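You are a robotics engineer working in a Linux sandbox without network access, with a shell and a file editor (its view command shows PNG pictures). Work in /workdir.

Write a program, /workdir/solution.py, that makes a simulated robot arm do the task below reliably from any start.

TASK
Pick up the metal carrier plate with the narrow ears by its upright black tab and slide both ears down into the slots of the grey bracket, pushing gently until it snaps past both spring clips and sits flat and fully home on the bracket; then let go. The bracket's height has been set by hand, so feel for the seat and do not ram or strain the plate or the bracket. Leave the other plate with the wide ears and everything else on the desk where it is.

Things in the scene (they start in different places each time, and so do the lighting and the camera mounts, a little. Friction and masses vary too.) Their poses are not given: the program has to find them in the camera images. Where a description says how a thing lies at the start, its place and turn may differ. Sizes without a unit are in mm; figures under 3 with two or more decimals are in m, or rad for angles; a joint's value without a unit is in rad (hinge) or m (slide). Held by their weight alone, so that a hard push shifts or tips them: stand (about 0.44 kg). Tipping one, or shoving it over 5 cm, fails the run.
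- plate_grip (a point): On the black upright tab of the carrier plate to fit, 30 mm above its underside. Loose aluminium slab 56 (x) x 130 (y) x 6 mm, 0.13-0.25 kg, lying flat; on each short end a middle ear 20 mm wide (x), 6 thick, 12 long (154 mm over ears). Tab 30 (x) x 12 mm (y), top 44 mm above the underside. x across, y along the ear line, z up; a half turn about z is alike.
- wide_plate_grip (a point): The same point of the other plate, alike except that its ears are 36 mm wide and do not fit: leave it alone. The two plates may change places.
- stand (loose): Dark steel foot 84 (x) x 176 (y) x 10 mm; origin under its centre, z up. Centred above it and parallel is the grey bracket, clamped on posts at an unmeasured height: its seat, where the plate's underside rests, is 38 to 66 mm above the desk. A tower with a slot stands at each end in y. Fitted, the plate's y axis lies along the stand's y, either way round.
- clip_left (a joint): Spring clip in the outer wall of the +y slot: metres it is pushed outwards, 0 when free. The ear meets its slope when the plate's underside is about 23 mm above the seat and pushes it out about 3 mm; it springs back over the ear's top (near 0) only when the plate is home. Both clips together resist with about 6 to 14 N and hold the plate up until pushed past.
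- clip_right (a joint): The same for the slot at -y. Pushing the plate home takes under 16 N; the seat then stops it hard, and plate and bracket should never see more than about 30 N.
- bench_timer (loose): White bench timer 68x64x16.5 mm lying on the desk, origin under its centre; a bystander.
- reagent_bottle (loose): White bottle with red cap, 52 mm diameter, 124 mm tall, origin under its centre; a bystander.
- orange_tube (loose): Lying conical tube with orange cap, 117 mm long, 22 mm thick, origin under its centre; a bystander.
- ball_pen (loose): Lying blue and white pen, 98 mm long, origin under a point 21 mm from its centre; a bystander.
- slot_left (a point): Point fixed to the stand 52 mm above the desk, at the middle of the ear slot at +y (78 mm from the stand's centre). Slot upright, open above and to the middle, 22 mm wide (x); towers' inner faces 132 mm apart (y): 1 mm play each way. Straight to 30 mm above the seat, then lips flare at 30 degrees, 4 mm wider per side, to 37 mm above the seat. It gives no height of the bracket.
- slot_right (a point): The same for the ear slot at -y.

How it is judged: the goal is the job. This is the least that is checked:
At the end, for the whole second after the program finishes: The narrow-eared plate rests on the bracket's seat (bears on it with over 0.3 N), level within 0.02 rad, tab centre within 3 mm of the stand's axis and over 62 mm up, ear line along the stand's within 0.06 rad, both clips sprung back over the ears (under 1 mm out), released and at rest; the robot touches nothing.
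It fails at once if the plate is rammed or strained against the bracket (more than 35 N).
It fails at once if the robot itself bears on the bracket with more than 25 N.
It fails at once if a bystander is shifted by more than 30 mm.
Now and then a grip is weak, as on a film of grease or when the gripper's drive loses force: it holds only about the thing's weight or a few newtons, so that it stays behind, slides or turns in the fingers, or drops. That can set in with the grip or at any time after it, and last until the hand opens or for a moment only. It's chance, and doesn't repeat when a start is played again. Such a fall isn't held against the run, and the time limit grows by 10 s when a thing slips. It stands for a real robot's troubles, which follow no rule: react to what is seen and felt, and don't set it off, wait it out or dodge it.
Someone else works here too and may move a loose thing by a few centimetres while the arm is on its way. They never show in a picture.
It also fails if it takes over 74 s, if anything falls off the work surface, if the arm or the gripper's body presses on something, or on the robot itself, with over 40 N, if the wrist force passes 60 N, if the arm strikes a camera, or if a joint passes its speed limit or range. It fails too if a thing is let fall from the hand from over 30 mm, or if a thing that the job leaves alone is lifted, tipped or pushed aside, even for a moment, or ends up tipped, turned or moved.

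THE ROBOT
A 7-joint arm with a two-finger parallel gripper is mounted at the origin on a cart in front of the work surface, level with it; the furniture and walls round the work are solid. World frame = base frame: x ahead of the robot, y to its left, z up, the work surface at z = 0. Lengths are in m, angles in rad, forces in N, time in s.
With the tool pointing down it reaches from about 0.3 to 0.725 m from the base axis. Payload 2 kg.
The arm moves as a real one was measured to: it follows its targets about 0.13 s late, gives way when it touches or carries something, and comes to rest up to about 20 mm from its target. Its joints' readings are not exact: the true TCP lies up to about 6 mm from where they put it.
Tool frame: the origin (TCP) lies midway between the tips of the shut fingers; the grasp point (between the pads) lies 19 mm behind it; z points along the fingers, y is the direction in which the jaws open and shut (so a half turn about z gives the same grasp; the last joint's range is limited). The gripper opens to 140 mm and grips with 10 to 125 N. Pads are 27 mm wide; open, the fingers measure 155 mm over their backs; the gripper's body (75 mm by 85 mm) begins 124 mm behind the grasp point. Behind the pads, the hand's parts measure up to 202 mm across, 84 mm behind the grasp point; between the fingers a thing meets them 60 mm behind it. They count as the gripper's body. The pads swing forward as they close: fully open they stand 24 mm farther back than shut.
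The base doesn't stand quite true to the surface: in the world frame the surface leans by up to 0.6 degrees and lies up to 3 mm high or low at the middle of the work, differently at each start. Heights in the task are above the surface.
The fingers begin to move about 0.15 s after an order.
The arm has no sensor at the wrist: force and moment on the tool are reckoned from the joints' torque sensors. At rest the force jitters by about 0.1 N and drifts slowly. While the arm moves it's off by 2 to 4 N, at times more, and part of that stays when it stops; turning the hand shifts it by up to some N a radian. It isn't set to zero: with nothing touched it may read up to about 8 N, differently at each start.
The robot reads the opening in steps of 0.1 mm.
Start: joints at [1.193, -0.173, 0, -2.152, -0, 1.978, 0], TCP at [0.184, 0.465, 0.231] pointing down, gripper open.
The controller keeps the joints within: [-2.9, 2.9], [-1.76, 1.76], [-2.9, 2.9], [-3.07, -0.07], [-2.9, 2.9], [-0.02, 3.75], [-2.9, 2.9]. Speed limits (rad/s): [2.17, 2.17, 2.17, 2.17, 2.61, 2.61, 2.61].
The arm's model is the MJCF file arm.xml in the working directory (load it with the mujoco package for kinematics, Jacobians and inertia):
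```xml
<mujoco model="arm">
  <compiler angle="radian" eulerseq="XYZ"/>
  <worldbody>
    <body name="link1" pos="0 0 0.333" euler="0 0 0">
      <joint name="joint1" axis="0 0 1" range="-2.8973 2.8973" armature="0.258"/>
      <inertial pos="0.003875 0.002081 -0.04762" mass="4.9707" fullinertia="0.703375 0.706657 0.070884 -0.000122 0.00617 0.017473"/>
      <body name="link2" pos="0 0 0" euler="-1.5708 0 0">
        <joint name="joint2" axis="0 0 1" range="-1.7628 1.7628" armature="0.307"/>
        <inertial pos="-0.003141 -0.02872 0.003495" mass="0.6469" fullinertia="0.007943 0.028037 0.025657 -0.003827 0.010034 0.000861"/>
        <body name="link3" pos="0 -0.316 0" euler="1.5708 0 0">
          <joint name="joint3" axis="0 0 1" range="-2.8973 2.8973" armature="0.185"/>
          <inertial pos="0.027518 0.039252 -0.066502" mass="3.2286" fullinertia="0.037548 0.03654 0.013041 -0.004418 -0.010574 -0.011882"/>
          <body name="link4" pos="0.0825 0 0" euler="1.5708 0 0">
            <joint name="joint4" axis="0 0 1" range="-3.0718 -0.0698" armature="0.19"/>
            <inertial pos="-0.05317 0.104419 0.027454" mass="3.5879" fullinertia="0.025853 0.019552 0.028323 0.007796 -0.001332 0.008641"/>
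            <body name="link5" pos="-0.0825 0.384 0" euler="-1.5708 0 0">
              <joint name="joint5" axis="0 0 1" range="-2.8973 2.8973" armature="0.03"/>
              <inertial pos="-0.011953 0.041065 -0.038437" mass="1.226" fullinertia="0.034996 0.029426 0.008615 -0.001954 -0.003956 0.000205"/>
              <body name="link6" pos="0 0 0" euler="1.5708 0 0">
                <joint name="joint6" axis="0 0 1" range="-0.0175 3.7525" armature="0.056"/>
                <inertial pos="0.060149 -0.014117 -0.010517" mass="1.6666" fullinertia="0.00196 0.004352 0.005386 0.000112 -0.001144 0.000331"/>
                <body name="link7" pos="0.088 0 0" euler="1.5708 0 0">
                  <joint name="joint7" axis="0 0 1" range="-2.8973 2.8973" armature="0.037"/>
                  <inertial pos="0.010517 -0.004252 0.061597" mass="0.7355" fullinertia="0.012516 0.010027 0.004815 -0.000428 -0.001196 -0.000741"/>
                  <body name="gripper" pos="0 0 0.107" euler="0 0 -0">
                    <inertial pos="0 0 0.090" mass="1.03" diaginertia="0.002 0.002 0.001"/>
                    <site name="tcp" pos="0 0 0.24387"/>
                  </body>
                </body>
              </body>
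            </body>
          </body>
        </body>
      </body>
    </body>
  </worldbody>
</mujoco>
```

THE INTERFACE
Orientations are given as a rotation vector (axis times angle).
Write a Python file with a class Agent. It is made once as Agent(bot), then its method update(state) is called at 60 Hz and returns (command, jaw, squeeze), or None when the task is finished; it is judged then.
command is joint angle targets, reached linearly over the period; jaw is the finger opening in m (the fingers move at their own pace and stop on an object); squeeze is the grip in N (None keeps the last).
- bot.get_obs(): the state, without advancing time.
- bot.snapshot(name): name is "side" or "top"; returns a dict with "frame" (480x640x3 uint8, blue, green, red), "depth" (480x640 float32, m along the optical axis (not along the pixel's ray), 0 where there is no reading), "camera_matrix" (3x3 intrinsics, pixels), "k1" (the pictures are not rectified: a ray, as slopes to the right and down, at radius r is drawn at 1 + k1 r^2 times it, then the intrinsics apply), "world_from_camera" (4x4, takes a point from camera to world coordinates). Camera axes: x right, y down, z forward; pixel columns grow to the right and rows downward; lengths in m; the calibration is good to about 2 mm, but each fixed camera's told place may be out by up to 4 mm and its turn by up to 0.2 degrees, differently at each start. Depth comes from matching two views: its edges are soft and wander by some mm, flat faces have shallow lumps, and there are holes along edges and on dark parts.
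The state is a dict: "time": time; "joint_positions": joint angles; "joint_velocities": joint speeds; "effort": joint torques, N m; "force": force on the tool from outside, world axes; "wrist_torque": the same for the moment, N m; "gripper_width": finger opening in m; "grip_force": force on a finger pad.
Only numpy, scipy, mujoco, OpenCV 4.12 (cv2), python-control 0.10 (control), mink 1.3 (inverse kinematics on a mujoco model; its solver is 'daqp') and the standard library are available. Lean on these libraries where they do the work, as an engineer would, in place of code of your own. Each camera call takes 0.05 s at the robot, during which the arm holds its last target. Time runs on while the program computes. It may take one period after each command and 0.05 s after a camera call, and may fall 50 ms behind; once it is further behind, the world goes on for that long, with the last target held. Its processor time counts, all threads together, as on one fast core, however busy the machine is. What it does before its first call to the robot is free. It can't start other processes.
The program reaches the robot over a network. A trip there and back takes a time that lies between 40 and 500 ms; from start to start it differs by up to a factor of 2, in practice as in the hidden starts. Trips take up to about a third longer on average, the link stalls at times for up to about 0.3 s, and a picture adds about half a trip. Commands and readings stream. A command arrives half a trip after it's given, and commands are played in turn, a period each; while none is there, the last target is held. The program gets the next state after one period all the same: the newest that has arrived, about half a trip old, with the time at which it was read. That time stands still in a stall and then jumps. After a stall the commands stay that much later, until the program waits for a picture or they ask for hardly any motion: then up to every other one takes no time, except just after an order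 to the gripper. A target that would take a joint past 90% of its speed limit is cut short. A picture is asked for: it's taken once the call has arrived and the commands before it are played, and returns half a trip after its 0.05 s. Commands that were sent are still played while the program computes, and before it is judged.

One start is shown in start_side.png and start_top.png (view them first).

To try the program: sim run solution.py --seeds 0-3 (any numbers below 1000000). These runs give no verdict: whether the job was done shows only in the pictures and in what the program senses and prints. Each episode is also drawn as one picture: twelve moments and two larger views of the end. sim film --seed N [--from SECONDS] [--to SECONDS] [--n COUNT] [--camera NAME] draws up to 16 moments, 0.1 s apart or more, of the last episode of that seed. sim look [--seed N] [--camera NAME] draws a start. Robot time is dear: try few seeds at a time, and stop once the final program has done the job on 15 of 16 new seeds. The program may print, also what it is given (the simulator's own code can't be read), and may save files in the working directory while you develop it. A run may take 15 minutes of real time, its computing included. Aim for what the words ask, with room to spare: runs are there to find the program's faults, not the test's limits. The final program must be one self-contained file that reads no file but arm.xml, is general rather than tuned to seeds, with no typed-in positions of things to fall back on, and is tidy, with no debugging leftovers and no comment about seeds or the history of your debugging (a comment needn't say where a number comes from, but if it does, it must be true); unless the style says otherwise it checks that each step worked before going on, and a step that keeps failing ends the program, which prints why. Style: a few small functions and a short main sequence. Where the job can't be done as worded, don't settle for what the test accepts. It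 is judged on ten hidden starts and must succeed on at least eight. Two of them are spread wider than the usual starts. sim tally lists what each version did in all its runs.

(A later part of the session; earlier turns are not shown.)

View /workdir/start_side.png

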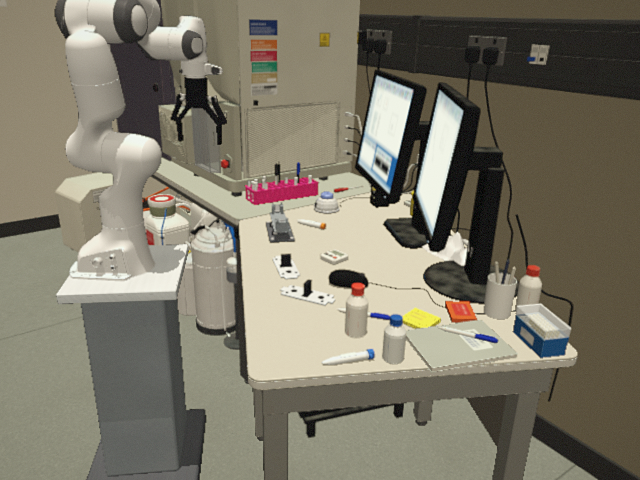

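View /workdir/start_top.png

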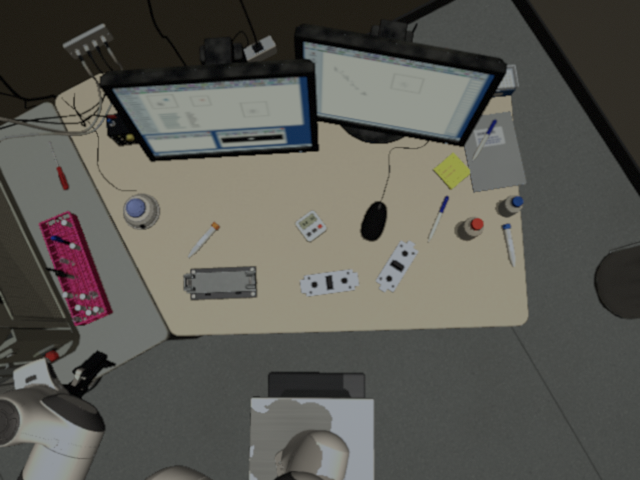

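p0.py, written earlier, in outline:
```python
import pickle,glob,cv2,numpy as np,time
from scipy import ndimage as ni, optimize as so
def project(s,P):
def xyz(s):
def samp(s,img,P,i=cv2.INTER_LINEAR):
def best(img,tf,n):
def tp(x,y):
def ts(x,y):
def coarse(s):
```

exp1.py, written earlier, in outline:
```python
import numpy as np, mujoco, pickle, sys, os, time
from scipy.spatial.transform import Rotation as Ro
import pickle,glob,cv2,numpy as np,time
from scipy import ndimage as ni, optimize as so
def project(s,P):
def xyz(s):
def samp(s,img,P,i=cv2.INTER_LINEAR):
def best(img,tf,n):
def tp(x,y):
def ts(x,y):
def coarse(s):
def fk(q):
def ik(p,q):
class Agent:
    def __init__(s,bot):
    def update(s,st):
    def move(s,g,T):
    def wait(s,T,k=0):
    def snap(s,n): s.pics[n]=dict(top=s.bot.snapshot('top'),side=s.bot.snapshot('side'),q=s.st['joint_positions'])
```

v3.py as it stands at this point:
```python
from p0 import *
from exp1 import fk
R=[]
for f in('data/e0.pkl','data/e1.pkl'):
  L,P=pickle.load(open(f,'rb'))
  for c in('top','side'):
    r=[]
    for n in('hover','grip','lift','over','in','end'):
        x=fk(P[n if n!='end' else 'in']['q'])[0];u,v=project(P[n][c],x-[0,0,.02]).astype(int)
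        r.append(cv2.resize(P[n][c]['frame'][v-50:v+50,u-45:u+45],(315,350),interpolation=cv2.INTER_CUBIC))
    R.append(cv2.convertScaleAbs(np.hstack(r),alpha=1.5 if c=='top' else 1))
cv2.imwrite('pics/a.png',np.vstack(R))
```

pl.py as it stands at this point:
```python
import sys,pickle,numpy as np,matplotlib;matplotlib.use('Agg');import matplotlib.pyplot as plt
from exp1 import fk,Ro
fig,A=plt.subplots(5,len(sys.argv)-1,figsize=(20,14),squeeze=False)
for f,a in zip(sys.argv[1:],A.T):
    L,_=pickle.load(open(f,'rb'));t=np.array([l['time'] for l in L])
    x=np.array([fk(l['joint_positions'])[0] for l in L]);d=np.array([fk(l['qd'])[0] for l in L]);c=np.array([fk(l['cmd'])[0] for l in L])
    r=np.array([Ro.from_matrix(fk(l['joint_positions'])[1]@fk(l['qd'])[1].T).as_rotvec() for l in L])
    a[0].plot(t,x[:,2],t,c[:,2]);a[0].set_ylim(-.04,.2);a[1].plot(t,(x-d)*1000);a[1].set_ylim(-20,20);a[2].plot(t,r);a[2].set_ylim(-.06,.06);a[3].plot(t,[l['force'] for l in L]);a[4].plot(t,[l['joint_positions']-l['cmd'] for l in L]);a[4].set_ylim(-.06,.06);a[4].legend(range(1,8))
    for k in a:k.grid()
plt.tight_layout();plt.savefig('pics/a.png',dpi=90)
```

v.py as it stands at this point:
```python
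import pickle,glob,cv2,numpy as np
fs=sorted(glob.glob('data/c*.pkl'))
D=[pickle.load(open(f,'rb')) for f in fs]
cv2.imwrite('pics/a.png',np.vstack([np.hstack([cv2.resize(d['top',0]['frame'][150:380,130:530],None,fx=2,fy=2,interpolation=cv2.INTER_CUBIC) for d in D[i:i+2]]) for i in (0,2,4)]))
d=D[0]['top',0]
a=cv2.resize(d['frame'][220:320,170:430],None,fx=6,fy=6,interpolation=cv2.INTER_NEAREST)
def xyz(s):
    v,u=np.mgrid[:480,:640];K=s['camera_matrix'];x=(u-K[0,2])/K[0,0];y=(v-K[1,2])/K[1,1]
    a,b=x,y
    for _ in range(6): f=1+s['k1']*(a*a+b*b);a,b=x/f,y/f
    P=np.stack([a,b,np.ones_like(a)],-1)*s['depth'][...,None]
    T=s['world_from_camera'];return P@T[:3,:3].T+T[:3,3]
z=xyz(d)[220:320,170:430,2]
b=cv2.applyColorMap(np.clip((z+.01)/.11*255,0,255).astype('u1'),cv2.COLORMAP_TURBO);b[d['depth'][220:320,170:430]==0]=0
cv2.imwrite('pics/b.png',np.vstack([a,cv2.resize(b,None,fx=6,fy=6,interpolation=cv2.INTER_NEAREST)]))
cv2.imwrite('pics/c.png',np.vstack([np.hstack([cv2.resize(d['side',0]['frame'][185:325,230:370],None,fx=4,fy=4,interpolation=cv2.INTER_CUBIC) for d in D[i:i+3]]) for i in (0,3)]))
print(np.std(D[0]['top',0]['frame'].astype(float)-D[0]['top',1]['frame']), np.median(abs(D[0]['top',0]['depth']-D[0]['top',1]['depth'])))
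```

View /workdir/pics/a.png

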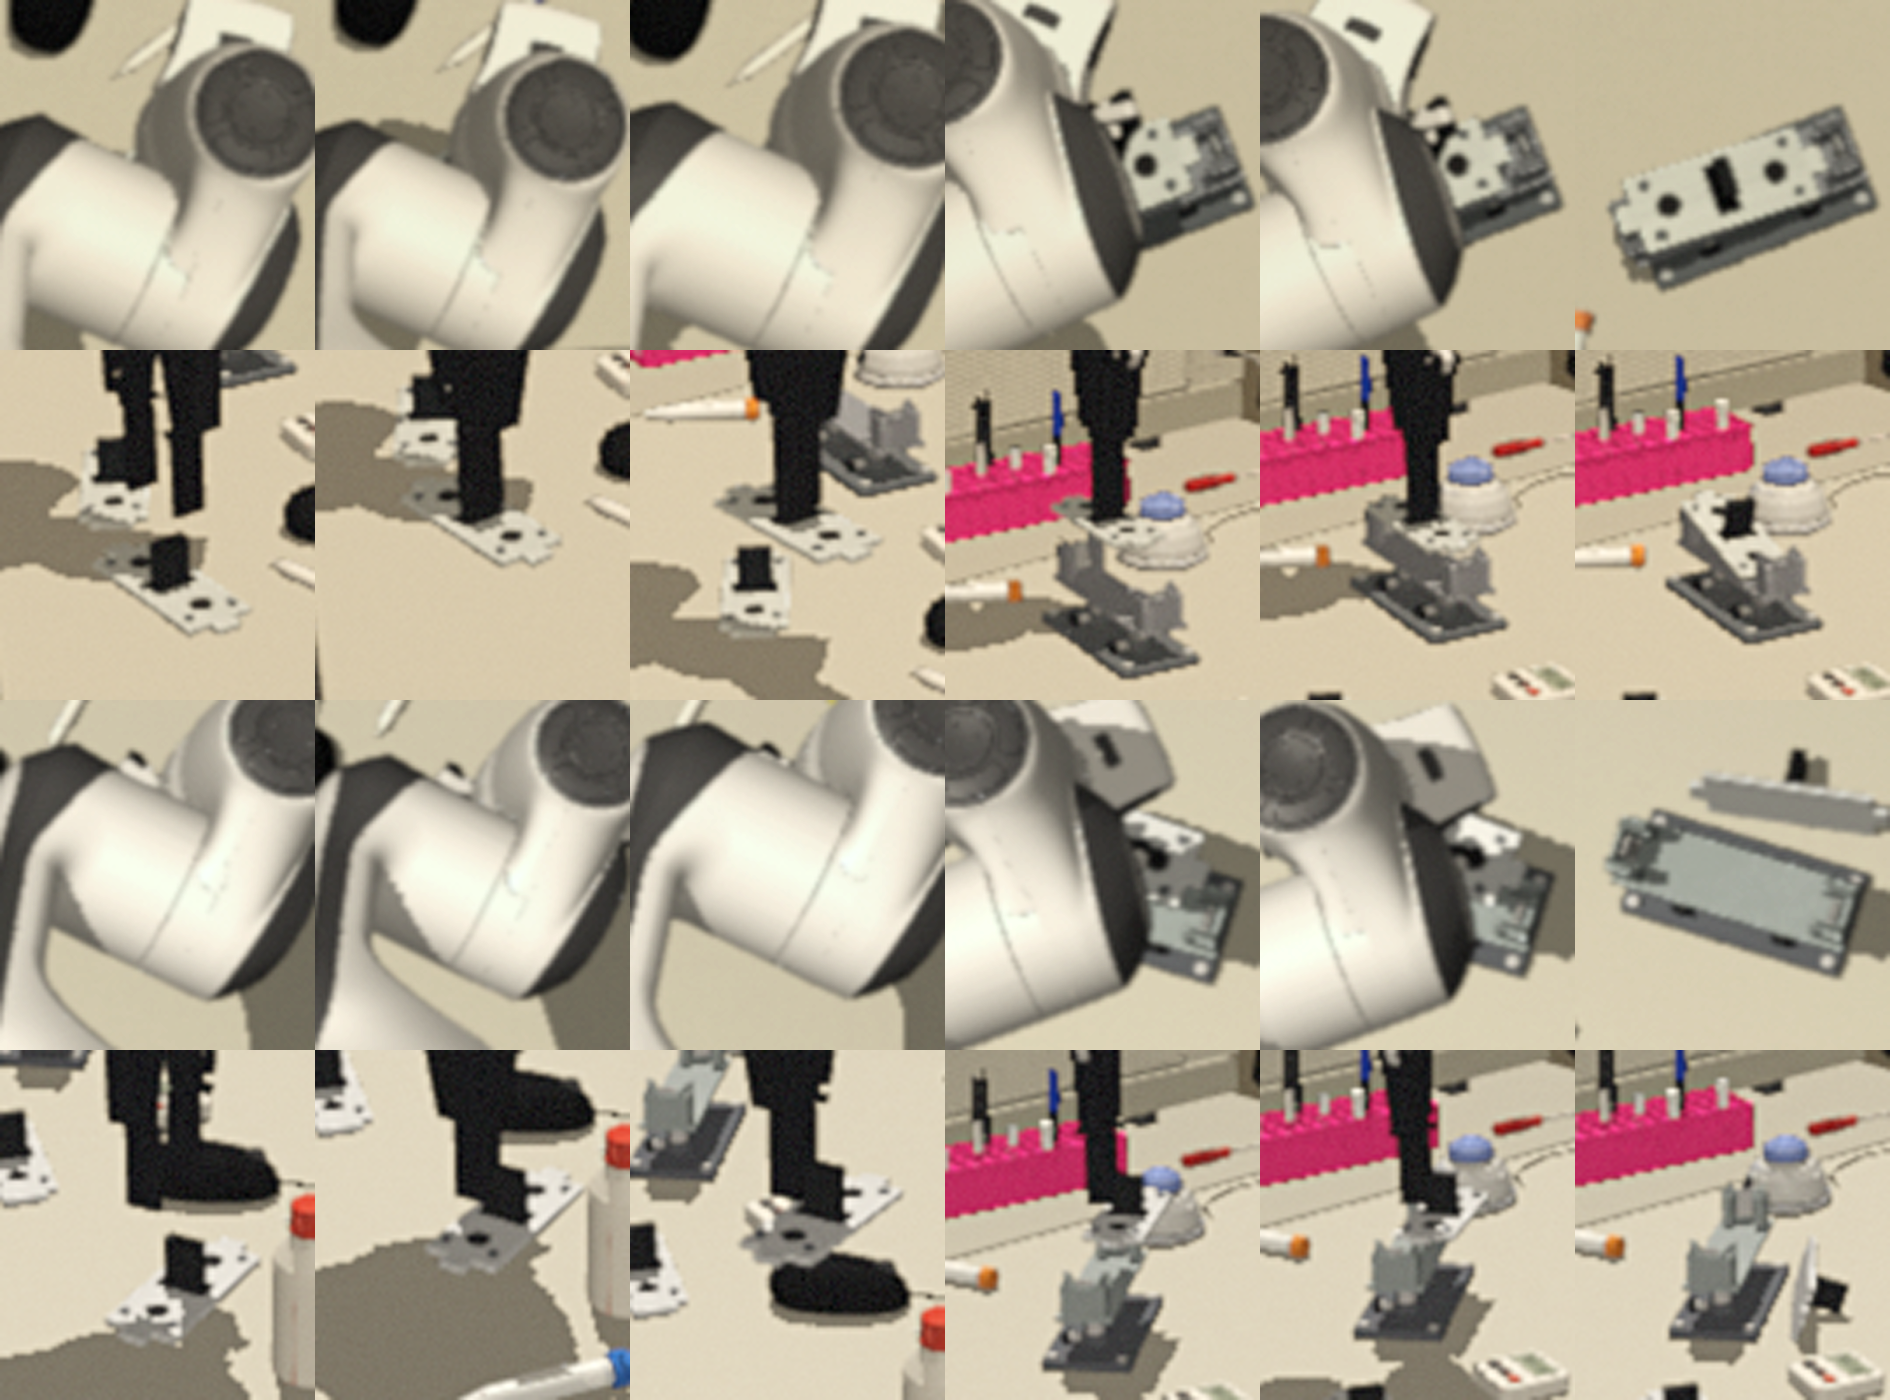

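```bash
cd /workdir; cat > v4.py <<'E'
from p0 import *
from exp1 import fk
import matplotlib;matplotlib.use('Agg');import matplotlib.pyplot as plt
fig,A=plt.subplots(1,3,figsize=(18,8))
for f in('data/e0.pkl','data/e1.pkl'):
  L,P=pickle.load(open(f,'rb'))
  for n in('hover','lift','grip'):
    x,R,_=fk(P[n]['q'])
    for c in('top','side'):
        Q=(xyz(P[n][c])[P[n][c]['depth']>0]-x)@R*[1,1,-1];Q=Q[(np.hypot(Q[:,0],Q[:,1])<.17)&(Q[:,2]>.05)&(Q[:,2]<.45)]
        A[0].plot(Q[:,0],Q[:,2],',');m=Q[:,2]<.3;A[1].scatter(Q[m,0],Q[m,1],c=Q[m,2],s=1,vmin=.1,vmax=.3)
s=P['start']['top'];Q=xyz(s).reshape(-1,3);Q=Q[(Q[:,0]>.68)&(Q[:,0]<.9)&(Q[:,1]>0)&(Q[:,1]<.4)];A[2].scatter(Q[:,0],Q[:,2],c=Q[:,1],s=1)
for a in A:a.grid();a.set_aspect(1)
plt.savefig('pics/a.png')
E
python v4.py
```

View /workdir/pics/a.png

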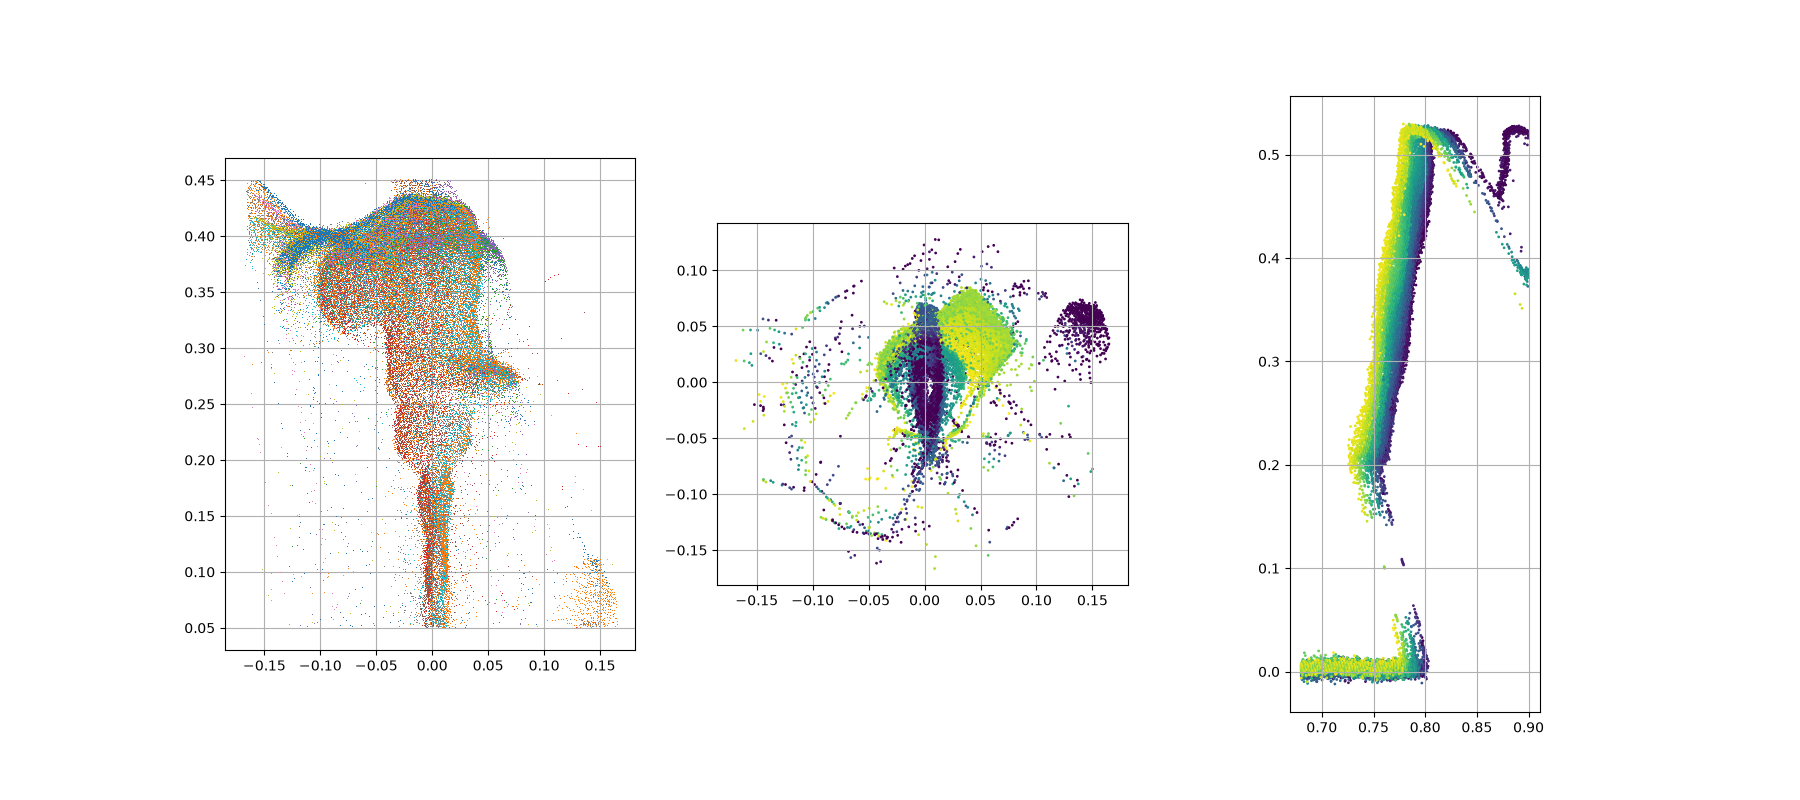

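```bash
cd /workdir; cat > solution.py <<'E'
"""Fit the narrow-eared carrier plate into the clip bracket.

The top camera finds the plates and the stand. Once the plate is in the hand, both cameras
measure it against the stand, so that camera and arm errors cancel. Heights are found by touch.
A pose is (x, y, z, yaw); a plate's z is its underside's.
"""
from types import SimpleNamespace

import cv2
import mujoco
import numpy as np
from scipy.spatial.transform import Rotation

DT = 1 / 60
ATTEMPTS = 6
THICKNESS = 0.006       # of a plate
LIPS = 0.037            # top of the slots above the seat
OPEN = 0.05             # finger opening at which the fingertips stand on the plate, beside the tab
SQUEEZE = 60.0
TOUCH_FORCE = 5.0
SEAT_FORCE = 20.0       # more than the clips need, well under what the parts bear
TRAVEL_Z = 0.15         # a carried plate clears the bottle and the towers
UP = np.array([0.0, 0.0, 1.0, 0.0])
CLEAR_OF_VIEW = np.array([0.44, 0.42, 0.17, 0.0])   # hand pose that hides none of the work
SEARCH_GRID = np.stack(np.meshgrid(np.arange(0.28, 0.76, 0.0025), np.arange(-0.56, 0.56, 0.0025),
                                   indexing="ij"), -1)


class Setback(Exception):
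    """A step did not work: back off, look again and retry."""


# ---------------------------------------------------------------- vision

def place(points, poses):
    """World coordinates of body points, for one pose or an array of poses."""
    x, y, z, yaw = np.moveaxis(np.asarray(poses)[..., None], -2, 0)
    a, b, c = np.asarray(points).T
    return np.stack([x + a * np.cos(yaw) - b * np.sin(yaw),
                     y + a * np.sin(yaw) + b * np.cos(yaw), z + c], -1)


def patch(xs, ys, z):
    return np.array([(x, y, z) for x in xs for y in ys])


def half_turn(angle):
    return (angle + np.pi / 2) % np.pi - np.pi / 2


class View:
    """One picture and its camera; `shift` corrects the camera's told place."""

    def __init__(self, bot, name, shift=0.0):
        shot = bot.snapshot(name)
        self.colour, self.depth, self.k1 = shot["frame"].astype("f4"), shot["depth"], shot["k1"]
        self.focal, self.centre = shot["camera_matrix"].diagonal()[:2], shot["camera_matrix"][:2, 2]
        self.axes, self.eye = shot["world_from_camera"][:3, :3], shot["world_from_camera"][:3, 3] + shift
        self.tone = np.log(self.colour.mean(2) + 20)
        slope = np.dstack([cv2.Scharr(self.tone, -1, *d, scale=1 / 32) for d in ((1, 0), (0, 1))])
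        self.edges = slope / np.sqrt(0.3 ** 2 + (slope ** 2).sum(2, keepdims=True))

    def project(self, points):
        local = (points - self.eye) @ self.axes
        ray = local[..., :2] / local[..., 2:]
        return ray * (1 + self.k1 * (ray ** 2).sum(-1, keepdims=True)) * self.focal + self.centre

    def sample(self, image, points):
        pixels = self.project(points).astype("f4").reshape(-1, points.shape[-2], 2)
        return cv2.remap(image, pixels, None, cv2.INTER_LINEAR).reshape(points.shape[:-1] + image.shape[2:])

    def heights(self):
        """Height of each pixel above the plane of the desk; NaN where there is no depth."""
        drawn = (np.dstack(np.indices(self.depth.shape)[::-1]) - self.centre) / self.focal
        ray = drawn / (1 + self.k1 * (drawn ** 2).sum(2, keepdims=True))
        x, y, z = np.moveaxis(np.dstack([ray * self.depth[..., None], self.depth]) @ self.axes.T + self.eye, 2, 0)
        near = (abs(x - 0.55) < 0.2) & (abs(y) < 0.45)
        height = z
        for band in (0.025, 0.01, 0.007):
            desk = near & (abs(height) < band)
            a, b, c = np.linalg.lstsq(np.c_[x[desk], y[desk], np.ones(desk.sum())], z[desk], rcond=None)[0]
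            height = z - (a * x + b * y + c)
        return np.where(self.depth > 0, height, np.nan).astype("f4")


# An edge model has rows (x, y, z, dx, dy, dz): a point and the direction from dark to light there.

def ring(x, y, z, radius, count, outwards=1):
    turns = np.linspace(0, 2 * np.pi, count, endpoint=False)
    out = np.c_[np.cos(turns), np.sin(turns), np.zeros(count)]
    return np.c_[(x, y, z) + radius * out, outwards * out]


def plate_marks(ends=(-1, 1)):
    """The dark disc and the two dark dots on each given end of a plate."""
    return np.vstack([ring(x, end * y, THICKNESS, radius, count) for end in ends
                      for x, y, radius, count in ((0, 0.04, 0.008, 24), (-0.019, 0.052, 0.0035, 8),
                                                  (0.019, 0.052, 0.0035, 8))])


def foot_marks(view, pose):
    """The outline of the stand's dark foot as this camera sees it, and its bright bolts."""
    rows = [ring(x, y, 0.012, 0.005, 8, -1) for x in (-0.032, 0.032) for y in (-0.077, 0.077)]
    for s in (-1, 1):
        for points, out in ((patch([s * 0.042], np.linspace(-0.084, 0.084, 30), 0), (s, 0, 0)),
                            (patch(np.linspace(-0.039, 0.039, 20), [s * 0.088], 0), (0, s, 0))):
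            facing = place([out], pose * (0, 0, 0, 1))[0] @ (view.eye - place(points, pose).mean(0)) > 0
            rows.append(np.c_[points + (0, 0, 0 if facing else 0.01), np.tile(out, (len(points), 1))])
    return np.vstack(rows)


def edge_score(view, marks, poses):
    """How well the picture's edges match the model at each of some poses: 0 not at all, 1 at best."""
    points, along = marks[:, :3], np.cross(marks[:, 3:], UP[:3]) * 0.001
    middle = poses.mean(0)
    tangent = view.project(place(points + along, middle)) - view.project(place(points, middle))
    normal = tangent[:, ::-1] * (1, -1) / np.linalg.norm(tangent, axis=1, keepdims=True)
    return (view.sample(view.edges, place(points, poses)) * normal).sum(2).mean(1)


def fit(views, marks, pose, span):
    """The pose within +-span that best matches all views, and its score in the worst of them."""
    step = np.array([0.0025, 0.0025, 0.0025, 0.03])
    counts = np.ceil(np.array(span) / step)
    for _ in range(5):
        poses = pose + step * np.stack(np.meshgrid(*[np.arange(-n, n + 1) for n in counts]), -1).reshape(-1, 4)
        scores = np.array([edge_score(view, marks, poses) for view in views])
        best = scores.sum(0).argmax()
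        pose, step, counts = poses[best], step / 2, np.minimum(counts, 2)
    return pose, scores[:, best].min()


def scan(view, image, z, high, low, count):
    """Rough poses on the plane z at which the image is high and low in two symmetric regions."""
    flat = view.sample(image, np.dstack([SEARCH_GRID, np.full(SEARCH_GRID.shape[:2], z)]))
    u, v = np.mgrid[-42:43, -42:43] * 0.0025
    yaws, maps, found = np.radians(np.arange(-90, 90, 6)), [], []
    for yaw in yaws:
        x, y = abs(u * np.cos(yaw) + v * np.sin(yaw)), abs(v * np.cos(yaw) - u * np.sin(yaw))
        maps.append(cv2.filter2D(flat, -1, high(x, y) / high(x, y).sum() - low(x, y) / low(x, y).sum()))
    match, turn = np.max(maps, 0), np.argmax(maps, 0)
    for _ in range(count):
        cell = np.unravel_index(match.argmax(), match.shape)
        found.append(np.r_[SEARCH_GRID[cell], 0, yaws[turn[cell]]])
        match[np.linalg.norm(SEARCH_GRID - SEARCH_GRID[cell], axis=2) < 0.05] = -np.inf
    return found


def find_stand(top, heights):
    raised = np.where(heights < 0.125, np.clip(heights, 0, 0.035), 0).astype("f4")
    rough = scan(top, raised, 0.06, lambda x, y: (x < 0.025) & (y < 0.08),
                 lambda x, y: (x > 0.035) & (x < 0.05) & (y < 0.1) | (x < 0.05) & (abs(y - 0.097) < 0.005), 4)
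    pose, score = max((fit([top], foot_marks(top, p), p, (0.01, 0.018, 0, 0.12)) for p in rough),
                      key=lambda found: found[1])
    if score < 0.25:
        raise Setback("the stand is not to be seen")
    return pose


def find_plates(top, heights):
    """Poses of the plates that lie face up, on the desk or on something else."""
    face = patch(np.linspace(-0.02, 0.02, 9), np.r_[-0.05:-0.02:8j, 0.02:0.05:8j], THICKNESS)
    plates = []
    for pose in scan(top, top.tone, THICKNESS,
                     lambda x, y: (x < 0.026) & (abs(y - 0.04) < 0.022) & (np.hypot(x, y - 0.04) > 0.012),
                     lambda x, y: (np.hypot(x, y - 0.04) < 0.007) | (x < 0.014) & (y < 0.004), 5):
        z = np.nanmedian(top.sample(heights, place(face, pose))) - THICKNESS
        if 0.012 < z < 0.125:
            pose[:3] += (top.eye - pose[:3]) * z / top.eye[2]
        pose, score = fit([top], plate_marks(), pose, (0.005, 0.005, 0, 0.12))
        if score > 0.35:
            plates.append(pose)
    return plates


def ear_excess(top, pose):
    """How far the strips beside a narrow ear look like plate (1: wide ears) and not like desk (0)."""
    shares = []
    for sx, sy in ((-1, -1), (-1, 1), (1, -1), (1, 1)):
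        ear, strip, desk = (top.sample(top.colour, place(patch(sx * (x + np.r_[-1:1:3j] * 0.0015),
                                                               sy * np.r_[0.069:0.073:3j], THICKNESS), pose)).mean(0)
                            for x in (0.003, 0.014, 0.026))
        shares.append((strip - desk) @ (ear - desk) / ((ear - desk) @ (ear - desk) + 1))
    return np.median(shares)


def sighting(side, marks, pose):
    """A thing found from above as the side camera sees it, for telling later whether it has moved."""
    seen, score = fit([side], marks, pose, (0.018, 0.04, 0, 0))
    return SimpleNamespace(pose=pose, marks=marks, seen=seen, score=score)


def has_moved(side, thing):
    seen, score = fit([side], thing.marks, thing.seen, (0.045, 0.045, 0, 0))
    return (abs(seen - thing.seen)[:2] > (0.004, 0.008)).any() or score < 0.5 * thing.score


# ---------------------------------------------------------------- motion

class Arm:
    """Moves the hand, pointing down. Each motion is a generator that yields one command a period."""

    def __init__(self, state):
        self.model = mujoco.MjModel.from_xml_path("arm.xml")
        self.data = mujoco.MjData(self.model)
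        self.state, self.fresh = state, True
        self.joints = np.array(state["joint_positions"])
        self.goal = self.pose()
        self.trim = np.zeros(6)     # added to the goal, against joint friction and sag
        self.jaw, self.holding = OPEN, False

    def kinematics(self, joints):
        self.data.qpos[:] = joints
        mujoco.mj_kinematics(self.model, self.data)
        return self.data.site_xpos[0].copy(), self.data.site_xmat[0].reshape(3, 3).copy()

    def pose(self):
        position, axes = self.kinematics(self.state["joint_positions"])
        return np.r_[position, np.arctan2(axes[1, 0], axes[0, 0])]

    def error(self, joints):
        """Shift and turn from the hand at these joint angles to the goal."""
        position, axes = self.kinematics(joints)
        c, s = np.cos(self.goal[3]), np.sin(self.goal[3])
        turn = np.array([[c, s, 0], [s, -c, 0], [0, 0, -1]]) @ axes.T
        return np.r_[self.goal[:3] - position, Rotation.from_matrix(turn).as_rotvec()]

    def tick(self, trimmed=0):
        """One period: trim out the error on the given axes, command the goal, take in the new state."""
        if self.fresh:
            self.trim += 2.5 * DT * np.multiply(trimmed, self.error(self.state["joint_positions"]))
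            self.trim = np.clip(self.trim, -np.repeat([0.025, 0.08], 3), np.repeat([0.025, 0.08], 3))
        error, jacobian, used = self.error(self.joints) + self.trim, np.zeros((6, 7)), [0, 1, 3, 4, 5, 6]
        mujoco.mj_comPos(self.model, self.data)
        mujoco.mj_jacSite(self.model, self.data, jacobian[:3], jacobian[3:], 0)
        self.joints[used] += np.linalg.solve(jacobian[:, used], error)
        state = yield self.joints.copy(), self.jaw, SQUEEZE
        self.state, self.fresh = state, state["time"] > self.state["time"]
        if self.holding and state["gripper_width"] < 0.004:
            self.holding = False
            raise Setback("the plate slipped out of the fingers")

    def wait(self, seconds, trimmed=0):
        end = self.state["time"] + seconds
        while self.state["time"] < end:
            yield from self.tick(trimmed)

    def move(self, goal):
        """A smooth straight move, to whichever of the two like yaws has the wrist nearer its middle."""
        start, bearing = self.goal, np.arctan2(goal[1], goal[0])
        way = np.r_[goal[:3], bearing + half_turn(goal[3] - bearing)] - start
        count = int((0.4 + max(np.linalg.norm(way[:3]) / 0.3, abs(way[3]) / 1.0)) / DT)
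        for u in np.linspace(0, 1, count):
            self.goal = start + way * u ** 3 * (10 - 15 * u + 6 * u * u)
            yield from self.tick()

    def rise(self):
        yield from self.move(np.r_[self.goal[:2], max(TRAVEL_Z, self.goal[2]), self.goal[3]])

    def settle(self):
        yield from self.wait(0.3)
        for _ in range(15):
            yield from self.wait(0.1, trimmed=1)
            if (abs(self.error(self.state["joint_positions"])) < np.repeat([0.001, 0.006], 3)).all():
                break

    def press(self, force, speed, lowest):
        """Feel straight down until the hand bears with this force, then ease off. Gives the height reached."""
        readings, started = [], self.state["time"]
        while self.pose()[2] > lowest:
            if self.fresh:
                self.goal = self.goal - UP * speed * DT
                readings.append(self.state["force"][2])
            yield from self.tick(trimmed=(1, 1, 0, 1, 1, 1))
            if self.state["time"] < started + 0.6:
                free = np.median(readings or self.state["force"][2])
            elif np.median(readings[-5:]) > free + force or self.pose()[2] - self.goal[2] > 0.07:
                return self.pose()[2]
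        raise Setback("nothing was felt where there should be something")


# ---------------------------------------------------------------- the job

class Agent:
    def __init__(self, bot):
        self.bot, self.arm = bot, Arm(bot.get_obs())
        self.stand = self.plate = self.wide_plate = self.seat = self.steps = None

    def update(self, state):
        try:
            if self.steps is None:
                self.steps = self.main()
                return next(self.steps)
            return self.steps.send(state)
        except StopIteration:
            return None
E
cat > t1.py <<'E'
import pickle,glob,time,numpy as np
from solution import *
from exp1 import fk
np.set_printoptions(precision=4,suppress=True,linewidth=200)
class B:
    def __init__(s,d):s.d=d
    def snapshot(s,n):return s.d[n]
for f in sorted(glob.glob('data/c*.pkl')):
    d=pickle.load(open(f,'rb'))
    for k in (0,1):
        b=B({n:d[n,k] for n in('top','side')});t=time.time();top,side=View(b,'top'),View(b,'side');h=top.heights();st=find_stand(top,h);pl=find_plates(top,h)
        seat=np.nanmedian(top.sample(h,place(patch(np.r_[-.018:.018:12j],np.r_[-.045:.045:30j],.052),st)))
        s=sighting(side,foot_marks(side,st),st)
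        print(f,st,edge_score(top,foot_marks(top,st),st[None]),'seat %.4f'%seat,s.seen-st,'%.2f'%s.score,'%.2f'%(time.time()-t))
        for p in pl: s=sighting(side,plate_marks(),p);print('    ',p,edge_score(top,plate_marks(),p[None]),'ear %.2f'%ear_excess(top,p),s.seen-p,'%.2f'%s.score)
for f in('data/e0.pkl','data/e1.pkl'):
    L,P=pickle.load(open(f,'rb'));b=B(P['start']);top,side=View(b,'top'),View(b,'side');h=top.heights();st=find_stand(top,h);s=sighting(side,foot_marks(side,st),st);p=sighting(side,plate_marks(),find_plates(top,h)[0])
    print('moved',has_moved(View(B(P['hover']),'side'),p),has_moved(View(B(P['over']),'side'),s),fit([View(B(P['over']),'side')],s.marks,s.seen,(.045,.045,0,0)),s.seen,s.score)
    for n in('over','in'):
        x,R,_=fk(P[n]['q']);g=np.r_[x-[0,0,.01],np.arctan2(R[1,0],R[0,0])];b=B(P[n]);V=[View(b,'top'),View(b,'side',(st-s.seen)[:3])]
        t=time.time();q,sc=fit(V,plate_marks([-1]),g,(.025,.02,.025,0));print(n,q-g,q-st,[edge_score(v,plate_marks([-1]),q[None]) for v in V],time.time()-t)
E
python t1.py
```

```text
data/c0_81846.pkl [ 0.5789  0.1192  0.     -0.3929] [0.4367] seat 0.0593 [-0.0031  0.0091  0.      0.    ] 0.41 0.80
     [ 0.4559 -0.3252  0.      0.4973] [0.6708] ear 0.95 [-0.0027  0.0033  0.      0.    ] 0.57
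     [ 0.4897 -0.1292  0.     -0.1366] [0.6675] ear -0.02 [-0.002   0.0058  0.      0.    ] 0.33
data/c0_81846.pkl [ 0.5789  0.1192  0.     -0.3929] [0.4371] seat 0.0601 [-0.0031  0.0091  0.      0.    ] 0.41 0.76
     [ 0.4559 -0.3252  0.      0.4973] [0.6702] ear 0.95 [-0.0027  0.0033  0.      0.    ] 0.57
     [ 0.4897 -0.1292  0.     -0.1366] [0.6682] ear -0.02 [-0.0019  0.0055  0.      0.    ] 0.34
data/c1_82414.pkl [0.5548 0.2391 0.     0.3592] [0.4474] seat 0.0468 [ 0.007  -0.0114  0.      0.    ] 0.39 0.63
     [ 0.4608 -0.2191  0.      0.4861] [0.6585] ear -0.03 [ 0.0061 -0.0078  0.      0.    ] 0.53
     [ 0.4342 -0.0378  0.     -0.1085] [0.6494] ear 1.02 [ 0.0073 -0.0073  0.      0.    ] 0.32
data/c1_82414.pkl [0.5548 0.2391 0.     0.3592] [0.4478] seat 0.0461 [ 0.007  -0.0114  0.      0.    ] 0.39 0.60
     [ 0.4608 -0.2191  0.      0.4861] [0.6589] ear -0.01 [ 0.0061 -0.0078  0.      0.    ] 0.53
     [ 0.4344 -0.0378  0.     -0.1085] [0.6501] ear 1.01 [ 0.0069 -0.0075  0.      0.    ] 0.31
data/c2_82621.pkl [ 0.5438  0.1897  0.     -0.3292] [0.4869] seat 0.0547 [-0.0039  0.0116  0.      0.    ] 0.40 0.61
     [ 0.555  -0.3003  0.     -0.6918] [0.6558] ear -0.10 [-0.0031  0.003   0.      0.    ] 0.53
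     [ 0.4702 -0.0764  0.      0.0653] [0.6552] ear 0.82 [-0.0041  0.0072  0.      0.    ] 0.37
data/c2_82621.pkl [ 0.5438  0.1897  0.     -0.3292] [0.4866] seat 0.0536 [-0.0039  0.0116  0.      0.    ] 0.40 0.60
     [ 0.555  -0.3003  0.     -0.6918] [0.6564] ear -0.08 [-0.0031  0.003   0.      0.    ] 0.54
     [ 0.4702 -0.0764  0.      0.0638] [0.6545] ear 0.83 [-0.0036  0.0069  0.      0.    ] 0.37
data/c3_82777.pkl [0.507  0.2158 0.     0.0635] [0.5243] seat 0.0401 [ 0.0027 -0.0136  0.      0.    ] 0.44 0.59
     [ 0.4088 -0.322   0.     -0.131 ] [0.6663] ear 0.92 [ 0.0025 -0.0095  0.      0.    ] 0.43
     [ 0.4941 -0.0516  0.     -0.789 ] [0.6823] ear -0.04 [ 0.0017 -0.0119  0.      0.    ] 0.47
data/c3_82777.pkl [0.507  0.2158 0.     0.0635] [0.5252] seat 0.0390 [ 0.0027 -0.0136  0.      0.    ] 0.44 0.58
     [ 0.4088 -0.322   0.     -0.131 ] [0.6665] ear 0.92 [ 0.0025 -0.0097  0.      0.    ] 0.41
     [ 0.4941 -0.0516  0.     -0.789 ] [0.6825] ear -0.03 [ 0.0017 -0.0119  0.      0.    ] 0.47
data/c4_95199.pkl [ 0.5555  0.2986  0.     -0.176 ] [0.5242] seat 0.0413 [-0.0014  0.0111  0.      0.    ] 0.50 0.66
     [ 0.5172 -0.3623  0.      0.1235] [0.6703] ear 0.84 [ 0.     -0.0028  0.      0.    ] 0.49
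     [ 0.4088 -0.1791  0.      0.5852] [0.6469] ear -0.03 [-0.0012  0.0017  0.      0.    ] 0.52
data/c4_95199.pkl [ 0.5555  0.2986  0.     -0.1757] [0.5243] seat 0.0405 [-0.0014  0.0111  0.      0.    ] 0.50 0.91
     [ 0.5172 -0.3623  0.      0.1235] [0.6699] ear 0.84 [ 0.0002 -0.0022  0.      0.    ] 0.48
     [ 0.4088 -0.1791  0.      0.5852] [0.6473] ear -0.03 [-0.0014  0.0016  0.      0.    ] 0.52
data/c5_95254.pkl [ 0.6369  0.1172  0.     -0.3385] [0.4803] seat 0.0539 [0.0031 0.0052 0.     0.    ] 0.43 1.30
     [ 0.4455 -0.3414  0.     -0.2935] [0.6581] ear 0.87 [0.0044 0.005  0.     0.    ] 0.43
     [ 0.4431 -0.1389  0.      1.4342] [0.641] ear -0.00 [0.0033 0.0067 0.     0.    ] 0.55
data/c5_95254.pkl [ 0.6369  0.1172  0.     -0.3385] [0.4811] seat 0.0564 [0.0031 0.0052 0.     0.    ] 0.43 1.45
     [ 0.4455 -0.3414  0.     -0.2917] [0.658] ear 0.87 [0.0047 0.005  0.     0.    ] 0.43
     [ 0.4431 -0.1389  0.      1.4342] [0.6406] ear -0.01 [0.0031 0.0067 0.     0.    ] 0.55
moved False False (array([0.5619, 0.2278, 0.    , 0.3592]), np.float64(0.38748914958399583)) [0.5619 0.2277 0.     0.3592] 0.3889349064128438
over [-0.0064  0.0092 -0.0056  0.    ] [-0.0076  0.0059  0.1192 -0.0112] [array([0.6743]), array([0.3705])] 0.12561869621276855
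in [-0.0061  0.0097 -0.0064  0.    ] [-0.0014  0.0088  0.0797 -0.0112] [array([0.6273]), array([0.4025])] 0.09927248954772949
moved True False (array([ 0.5392,  0.2012,  0.    , -0.3292]), np.float64(0.363748380939823)) [ 0.5398  0.2012  0.     -0.3292] 0.4027582061717938
over [ 0.025  -0.0025 -0.0039  0.    ] [ 0.0241 -0.008   0.12   -0.0189] [array([0.6217]), array([0.3954])] 0.0590052604675293
in [ 0.0238 -0.0033 -0.0016  0.    ] [ 0.0244 -0.0083  0.0917 -0.0249] [array([0.5637]), array([0.3524])] 0.05939459800720215
```

```bash
cd /workdir; python - <<'E'
s=open('solution.py').read()
s=s[:s.index("# ---------------------------------------------------------------- the job")]
s=s.replace('''        """A smooth straight move, to whichever of the two like yaws has the wrist nearer its middle."""
        start, bearing = self.goal, np.arctan2(goal[1], goal[0])
        way = np.r_[goal[:3], bearing + half_turn(goal[3] - bearing)] - start
''','''        """A smooth straight move, to the nearer of the two like yaws if the last joint allows it."""
        start = self.goal
        yaw = start[3] + half_turn(goal[3] - start[3])
        twist = yaw - np.arctan2(goal[1], goal[0])
        way = np.r_[goal[:3], yaw - np.pi * np.sign(twist) * (abs(twist) > 2.3)] - start
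''')
s=s.replace('''    def move(self, goal):''','''    def move(self, goal, trimmed=0):''').replace('''(10 - 15 * u + 6 * u * u)
            yield from self.tick()''','''(10 - 15 * u + 6 * u * u)
            yield from self.tick(trimmed)''')
s=s.replace('''            yield from self.tick(trimmed=(1, 1, 0, 1, 1, 1))''','''            yield from self.tick(ALL_BUT_Z)''')
s=s.replace('''                return self.pose()[2]
''','''                reached = self.pose()[2]
                yield from self.move(np.r_[self.goal[:2], reached, self.goal[3]], ALL_BUT_Z)
                return reached
''')
s=s.replace("TOUCH_FORCE = 5.0","TOUCH_FORCE = 7.0").replace("CLEAR_OF_VIEW =","ALL_BUT_Z = (1, 1, 0, 1, 1, 1)\nCLEAR_OF_VIEW =")
s+='''# ---------------------------------------------------------------- the job

class Agent:
    def __init__(self, bot):
        self.bot, self.arm = bot, Arm(bot.get_obs())
        self.stand = self.plate = self.wide_plate = self.seat = self.steps = None

    def update(self, state):
        try:
            if self.steps is None:
                self.steps = self.main()
                return next(self.steps)
            return self.steps.send(state)
        except StopIteration:
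            return None

    def survey(self):
        """Find the stand, the rough height of its seat and, unless it is in the hand, the narrow plate."""
        top, side = View(self.bot, "top"), View(self.bot, "side")
        heights = top.heights()
        stand = find_stand(top, heights)
        self.stand = sighting(side, foot_marks(side, stand), stand)
        if self.seat is None:
            face = patch(np.linspace(-0.018, 0.018, 12), np.linspace(-0.045, 0.045, 30), 0.052)
            self.seat = np.nanmedian(top.sample(heights, place(face, stand)))
        if self.arm.holding:
            return
        plates = sorted(find_plates(top, heights), key=lambda pose: ear_excess(top, pose))
        if self.wide_plate is None and len(plates) > 1:
            self.wide_plate = plates[-1]
        if self.wide_plate is None:
            plates = [pose for pose in plates if ear_excess(top, pose) < 0.4]
        elif plates:
            distances = [np.linalg.norm((pose - self.wide_plate)[:3]) for pose in plates]
            if min(distances) < 0.05:
                del plates[np.argmin(distances)]
        if not plates:
            raise Setback("the narrow-eared plate is not to be seen lying face up")
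        self.plate = sighting(side, plate_marks(), plates[0])

    def plate_in_slots(self):
        x, y, z, yaw = self.plate.pose - self.stand.pose
        return (not self.arm.holding and np.hypot(x, y) < 0.006 and abs(half_turn(yaw)) < 0.08
                and -0.012 < z - self.seat < 0.03)

    def check_unmoved(self, thing, name):
        if has_moved(View(self.bot, "side"), thing):
            raise Setback(f"the {name} has moved")

    def approach(self):
        """Bring the open fingers above the tab."""
        pose = self.plate.pose
        yield from self.arm.move(np.r_[pose[:2], max(TRAVEL_Z, pose[2] + 0.07), pose[3]])
        yield from self.arm.move(pose + 0.065 * UP)
        yield from self.arm.settle()
        self.check_unmoved(self.plate, "plate")

    def pick(self):
        """Feel for the plate's face with the fingertips, grip the tab just above it and lift."""
        arm, z = self.arm, self.plate.pose[2]
        face = yield from arm.press(TOUCH_FORCE, 0.025, z - 0.02)
        if face > z + 0.025:
            raise Setback("the fingers came down on the tab")
        yield from arm.move(arm.goal + 0.007 * UP, ALL_BUT_Z)
        yield from arm.settle()
        arm.jaw = 0.0
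        yield from arm.wait(1.0)
        if not 0.006 < arm.state["gripper_width"] < 0.015:
            raise Setback("the fingers did not close on the tab")
        arm.holding = True
        yield from arm.rise()

    def measure_grip(self):
        """Show the plate to both cameras near the stand. Gives the hand's pose less the plate's."""
        x, y, _, yaw = self.stand.pose
        yield from self.arm.move(np.array([min(x, 0.58), max(y, 0.26), TRAVEL_Z, yaw]))
        yield from self.arm.settle()
        yield from self.arm.wait(0.2)
        views = View(self.bot, "top"), View(self.bot, "side", (self.stand.pose - self.stand.seen)[:3])
        hand = self.arm.pose()
        guess = np.r_[hand[:2], hand[2] - 0.022, half_turn(hand[3])]
        plate, score = fit(views, plate_marks(ends=[-1]), guess, (0.025, 0.02, 0.028, 0))
        if score < 0.2:
            raise Setback("the plate is not to be seen in the hand")
        return np.r_[(hand - plate)[:3], 0]

    def insert(self):
        """Slide the ears down the slots as far as they go, and open the fingers."""
        arm = self.arm
        offset = yield from self.measure_grip()
        home = self.stand.pose + self.seat * UP + offset
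        yield from arm.move(home + (LIPS + 0.018) * UP)
        yield from arm.settle()
        self.check_unmoved(self.stand, "stand")
        reached = yield from arm.press(SEAT_FORCE, 0.015, home[2] - 0.05)
        if reached > home[2] + 0.02:
            raise Setback("the ears did not enter the slots")
        arm.jaw, arm.holding = OPEN, False
        yield from arm.wait(0.7)

    def back_off(self):
        if not self.arm.holding and self.arm.jaw != OPEN:
            self.arm.jaw = OPEN
            yield from self.arm.wait(0.7)
        yield from self.arm.rise()
        yield from self.arm.move(CLEAR_OF_VIEW)
        yield from self.arm.wait(0.2)

    def main(self):
        pressed = False
        for attempt in range(ATTEMPTS):
            try:
                if attempt:
                    yield from self.back_off()
                self.survey()
                if pressed and self.plate_in_slots():
                    print("Done: the plate is home.")
                    return
                pressed = False
                if not self.arm.holding:
                    yield from self.approach()
                if not self.plate_in_slots():
                    if not self.arm.holding:
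                        yield from self.pick()
                    yield from self.insert()
                # The open fingertips press the plate flat, even if it slid or turned in the grip.
                yield from self.arm.press(SEAT_FORCE, 0.015, self.seat - 0.025)
                pressed = True
            except Setback as why:
                print(f"{self.arm.state['time']:.1f} s: {why}")
        print("Giving up: too many setbacks.")
'''
open('solution.py','w').write(s)
E
cat > hook.py <<'E'

# ---- dev logging
import pickle,os,time as _t
np.set_printoptions(precision=4,suppress=True,linewidth=200)
_A=Agent;_fit=fit;_press=Arm.press;_LOG=[];_PICS=[];_hm=has_moved
def press(s,f,v,l):
    r=yield from _press(s,f,v,l);print('  %.1f press %.0f -> %.4f'%(s.state['time'],f,r));return r
Arm.press=press
def fit(v,m,p,sp):
    r=_fit(v,m,p,sp)
    if len(v)==2: print('  held',r[0],[round(float(edge_score(k,m,r[0][None])[0]),2) for k in v])
    if sp[0]==.045: print('  recheck',(r[0]-p)[:2],'%.2f'%r[1])
    return r
class Bot:
    def __init__(s,b):s.b=b
    def get_obs(s):return s.b.get_obs()
    def snapshot(s,n):
        r=s.b.snapshot(n);_PICS.append((len(_LOG),n,r));return r
class Agent(_A):
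    def __init__(s,b):super().__init__(Bot(b))
    def survey(s):
        super().survey();print('  %.1f stand'%s.arm.state['time'],s.stand.pose,'%.2f seat %.4f plate'%(s.stand.score,s.seat),s.plate.pose,'%.2f'%s.plate.score)
    def measure_grip(s):
        r=yield from super().measure_grip();print('  %.1f offset'%s.arm.state['time'],r[:3],'home z %.4f'%(s.seat+r[2]),'w %.4f gf %.0f'%(s.arm.state['gripper_width'],s.arm.state['grip_force']));return r
    def update(s,st):
        r=super().update(st)
        _LOG.append(dict(st,goal=s.arm.goal.copy(),trim=s.arm.trim.copy(),cmd=s.arm.joints.copy()))
        if r is None:
            f='/workdir/data/r%d.pkl'%(_t.time()*100%1e7);pickle.dump((_LOG,_PICS),open(f,'wb'));print('  ',f)
        return r
E
cat > pl.py <<'E'
import sys,pickle,numpy as np,matplotlib;matplotlib.use('Agg');import matplotlib.pyplot as plt
from solution import Arm
fig,A=plt.subplots(5,len(sys.argv)-1,figsize=(20,14),squeeze=False)
for f,a in zip(sys.argv[1:],A.T):
    L,_=pickle.load(open(f,'rb'));t=np.array([l['time'] for l in L]);arm=Arm(L[0]);e=[]
    for l in L: arm.goal=l['goal'];e.append(arm.error(l['joint_positions']))
    e=-np.array(e);g=np.array([l['goal'] for l in L]);z=g[:,2]+e[:,2]
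    a[0].plot(t,z,t,g[:,2],t,[l['gripper_width'] for l in L],t,[l['grip_force']/1000 for l in L]);a[0].set_ylim(-.04,.2);a[1].plot(t,e[:,:3]*1000);a[1].set_ylim(-8,8);a[2].plot(t,e[:,3:]);a[2].set_ylim(-.03,.03);F=np.array([l['force'] for l in L]);a[3].plot(t,F)
    m=(z<.13)&(g[:,1]>.02);a[4].plot(z[m],F[m,2],'.-',ms=2,lw=.4)
    for k in a:k.grid()
plt.tight_layout();plt.savefig('pics/a.png',dpi=90)
E
cat solution.py hook.py > dev.py; sim run dev.py --seeds 0-2
```

```text
seed 0: ran (35.52 s, 1.03 s of it while the program computed)
  peaks (forces smoothed over 0.04 s; joint_speed as a share of its limit): {'wrist_N': 23.31, 'joint_speed': 0.58}
  printed:
      0.0 stand [ 0.5789  0.1192  0.     -0.3929] 0.41 seat 0.0593 plate [ 0.4897 -0.1292  0.     -0.1366] 0.33
      recheck [0. 0.] 0.32
      9.4 press 7 -> 0.0057
      held [ 0.5776  0.2688  0.1349 -0.3949] [0.45, 0.36]
      16.4 offset [ 0.002  -0.007   0.0143] home z 0.0736 w 0.0098 gf 60
      recheck [-0.0006 -0.0006] 0.38
      25.5 press 20 -> 0.0757
      30.9 press 20 -> 0.0675
      33.3 stand [ 0.5845  0.1198  0.     -0.4004] 0.41 seat 0.0593 plate [ 0.586   0.1204  0.0597 -0.3983] 0.19
    Done: the plate is home.
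       /workdir/data/r2319711.pkl
seed 1: ran (37.3 s, 1.03 s of it while the program computed)
  peaks (forces smoothed over 0.04 s; joint_speed as a share of its limit): {'wrist_N': 20.94, 'joint_speed': 0.64}
  printed:
      0.0 stand [0.5548 0.2391 0.     0.3592] 0.39 seat 0.0468 plate [ 0.4608 -0.2191  0.      0.4861] 0.53
      recheck [-0.0003  0.    ] 0.54
      10.1 press 7 -> 0.0044
      held [0.5486 0.2709 0.1372 0.3555] [0.67, 0.29]
      18.1 offset [ 0.0077 -0.0086  0.0115] home z 0.0584 w 0.0098 gf 60
      recheck [-0.0003  0.0003] 0.38
      28.1 press 20 -> 0.0579
      33.0 press 20 -> 0.0498
      35.1 stand [0.5581 0.2408 0.     0.3667] 0.38 seat 0.0468 plate [0.5591 0.2406 0.0479 0.3667] 0.17
    Done: the plate is home.
       /workdir/data/r2320044.pkl
seed 2: ran (47.19 s, 1.59 s of it while the program computed)
  peaks (forces smoothed over 0.04 s; joint_speed as a share of its limit): {'wrist_N': 23.3, 'joint_speed': 0.61}; upsets: ['plate was moved 19 mm at 3.3 s']
  printed:
      0.0 stand [ 0.5438  0.1897  0.     -0.3292] 0.40 seat 0.0547 plate [ 0.555  -0.3003  0.     -0.6918] 0.53
      recheck [ 0.0167 -0.0088] 0.53
    6.4 s: the plate has moved
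      10.2 stand [ 0.5436  0.1897  0.     -0.331 ] 0.40 seat 0.0547 plate [ 0.5714 -0.3094  0.     -0.6899] 0.55
      recheck [-0.0003 -0.0008] 0.54
      20.5 press 7 -> 0.0011
      held [ 0.5471  0.2678  0.1384 -0.3317] [0.63, 0.37]
      28.1 offset [-0.0028 -0.0064  0.0109] home z 0.0656 w 0.0099 gf 60
      recheck [ 0.0002 -0.0003] 0.39
      38.0 press 20 -> 0.0670
      42.9 press 20 -> 0.0588
      45.1 stand [ 0.548   0.1914  0.     -0.3385] 0.40 seat 0.0547 plate [ 0.5494  0.1916  0.0549 -0.3292] 0.17
    Done: the plate is home.
       /workdir/data/r2322509.pkl
seed 0 drawn, picture: /workdir/pics/film_11_0.png
seed 1 drawn, picture: /workdir/pics/film_11_1.png
seed 2 drawn, picture: /workdir/pics/film_11_2.png
3 run
```

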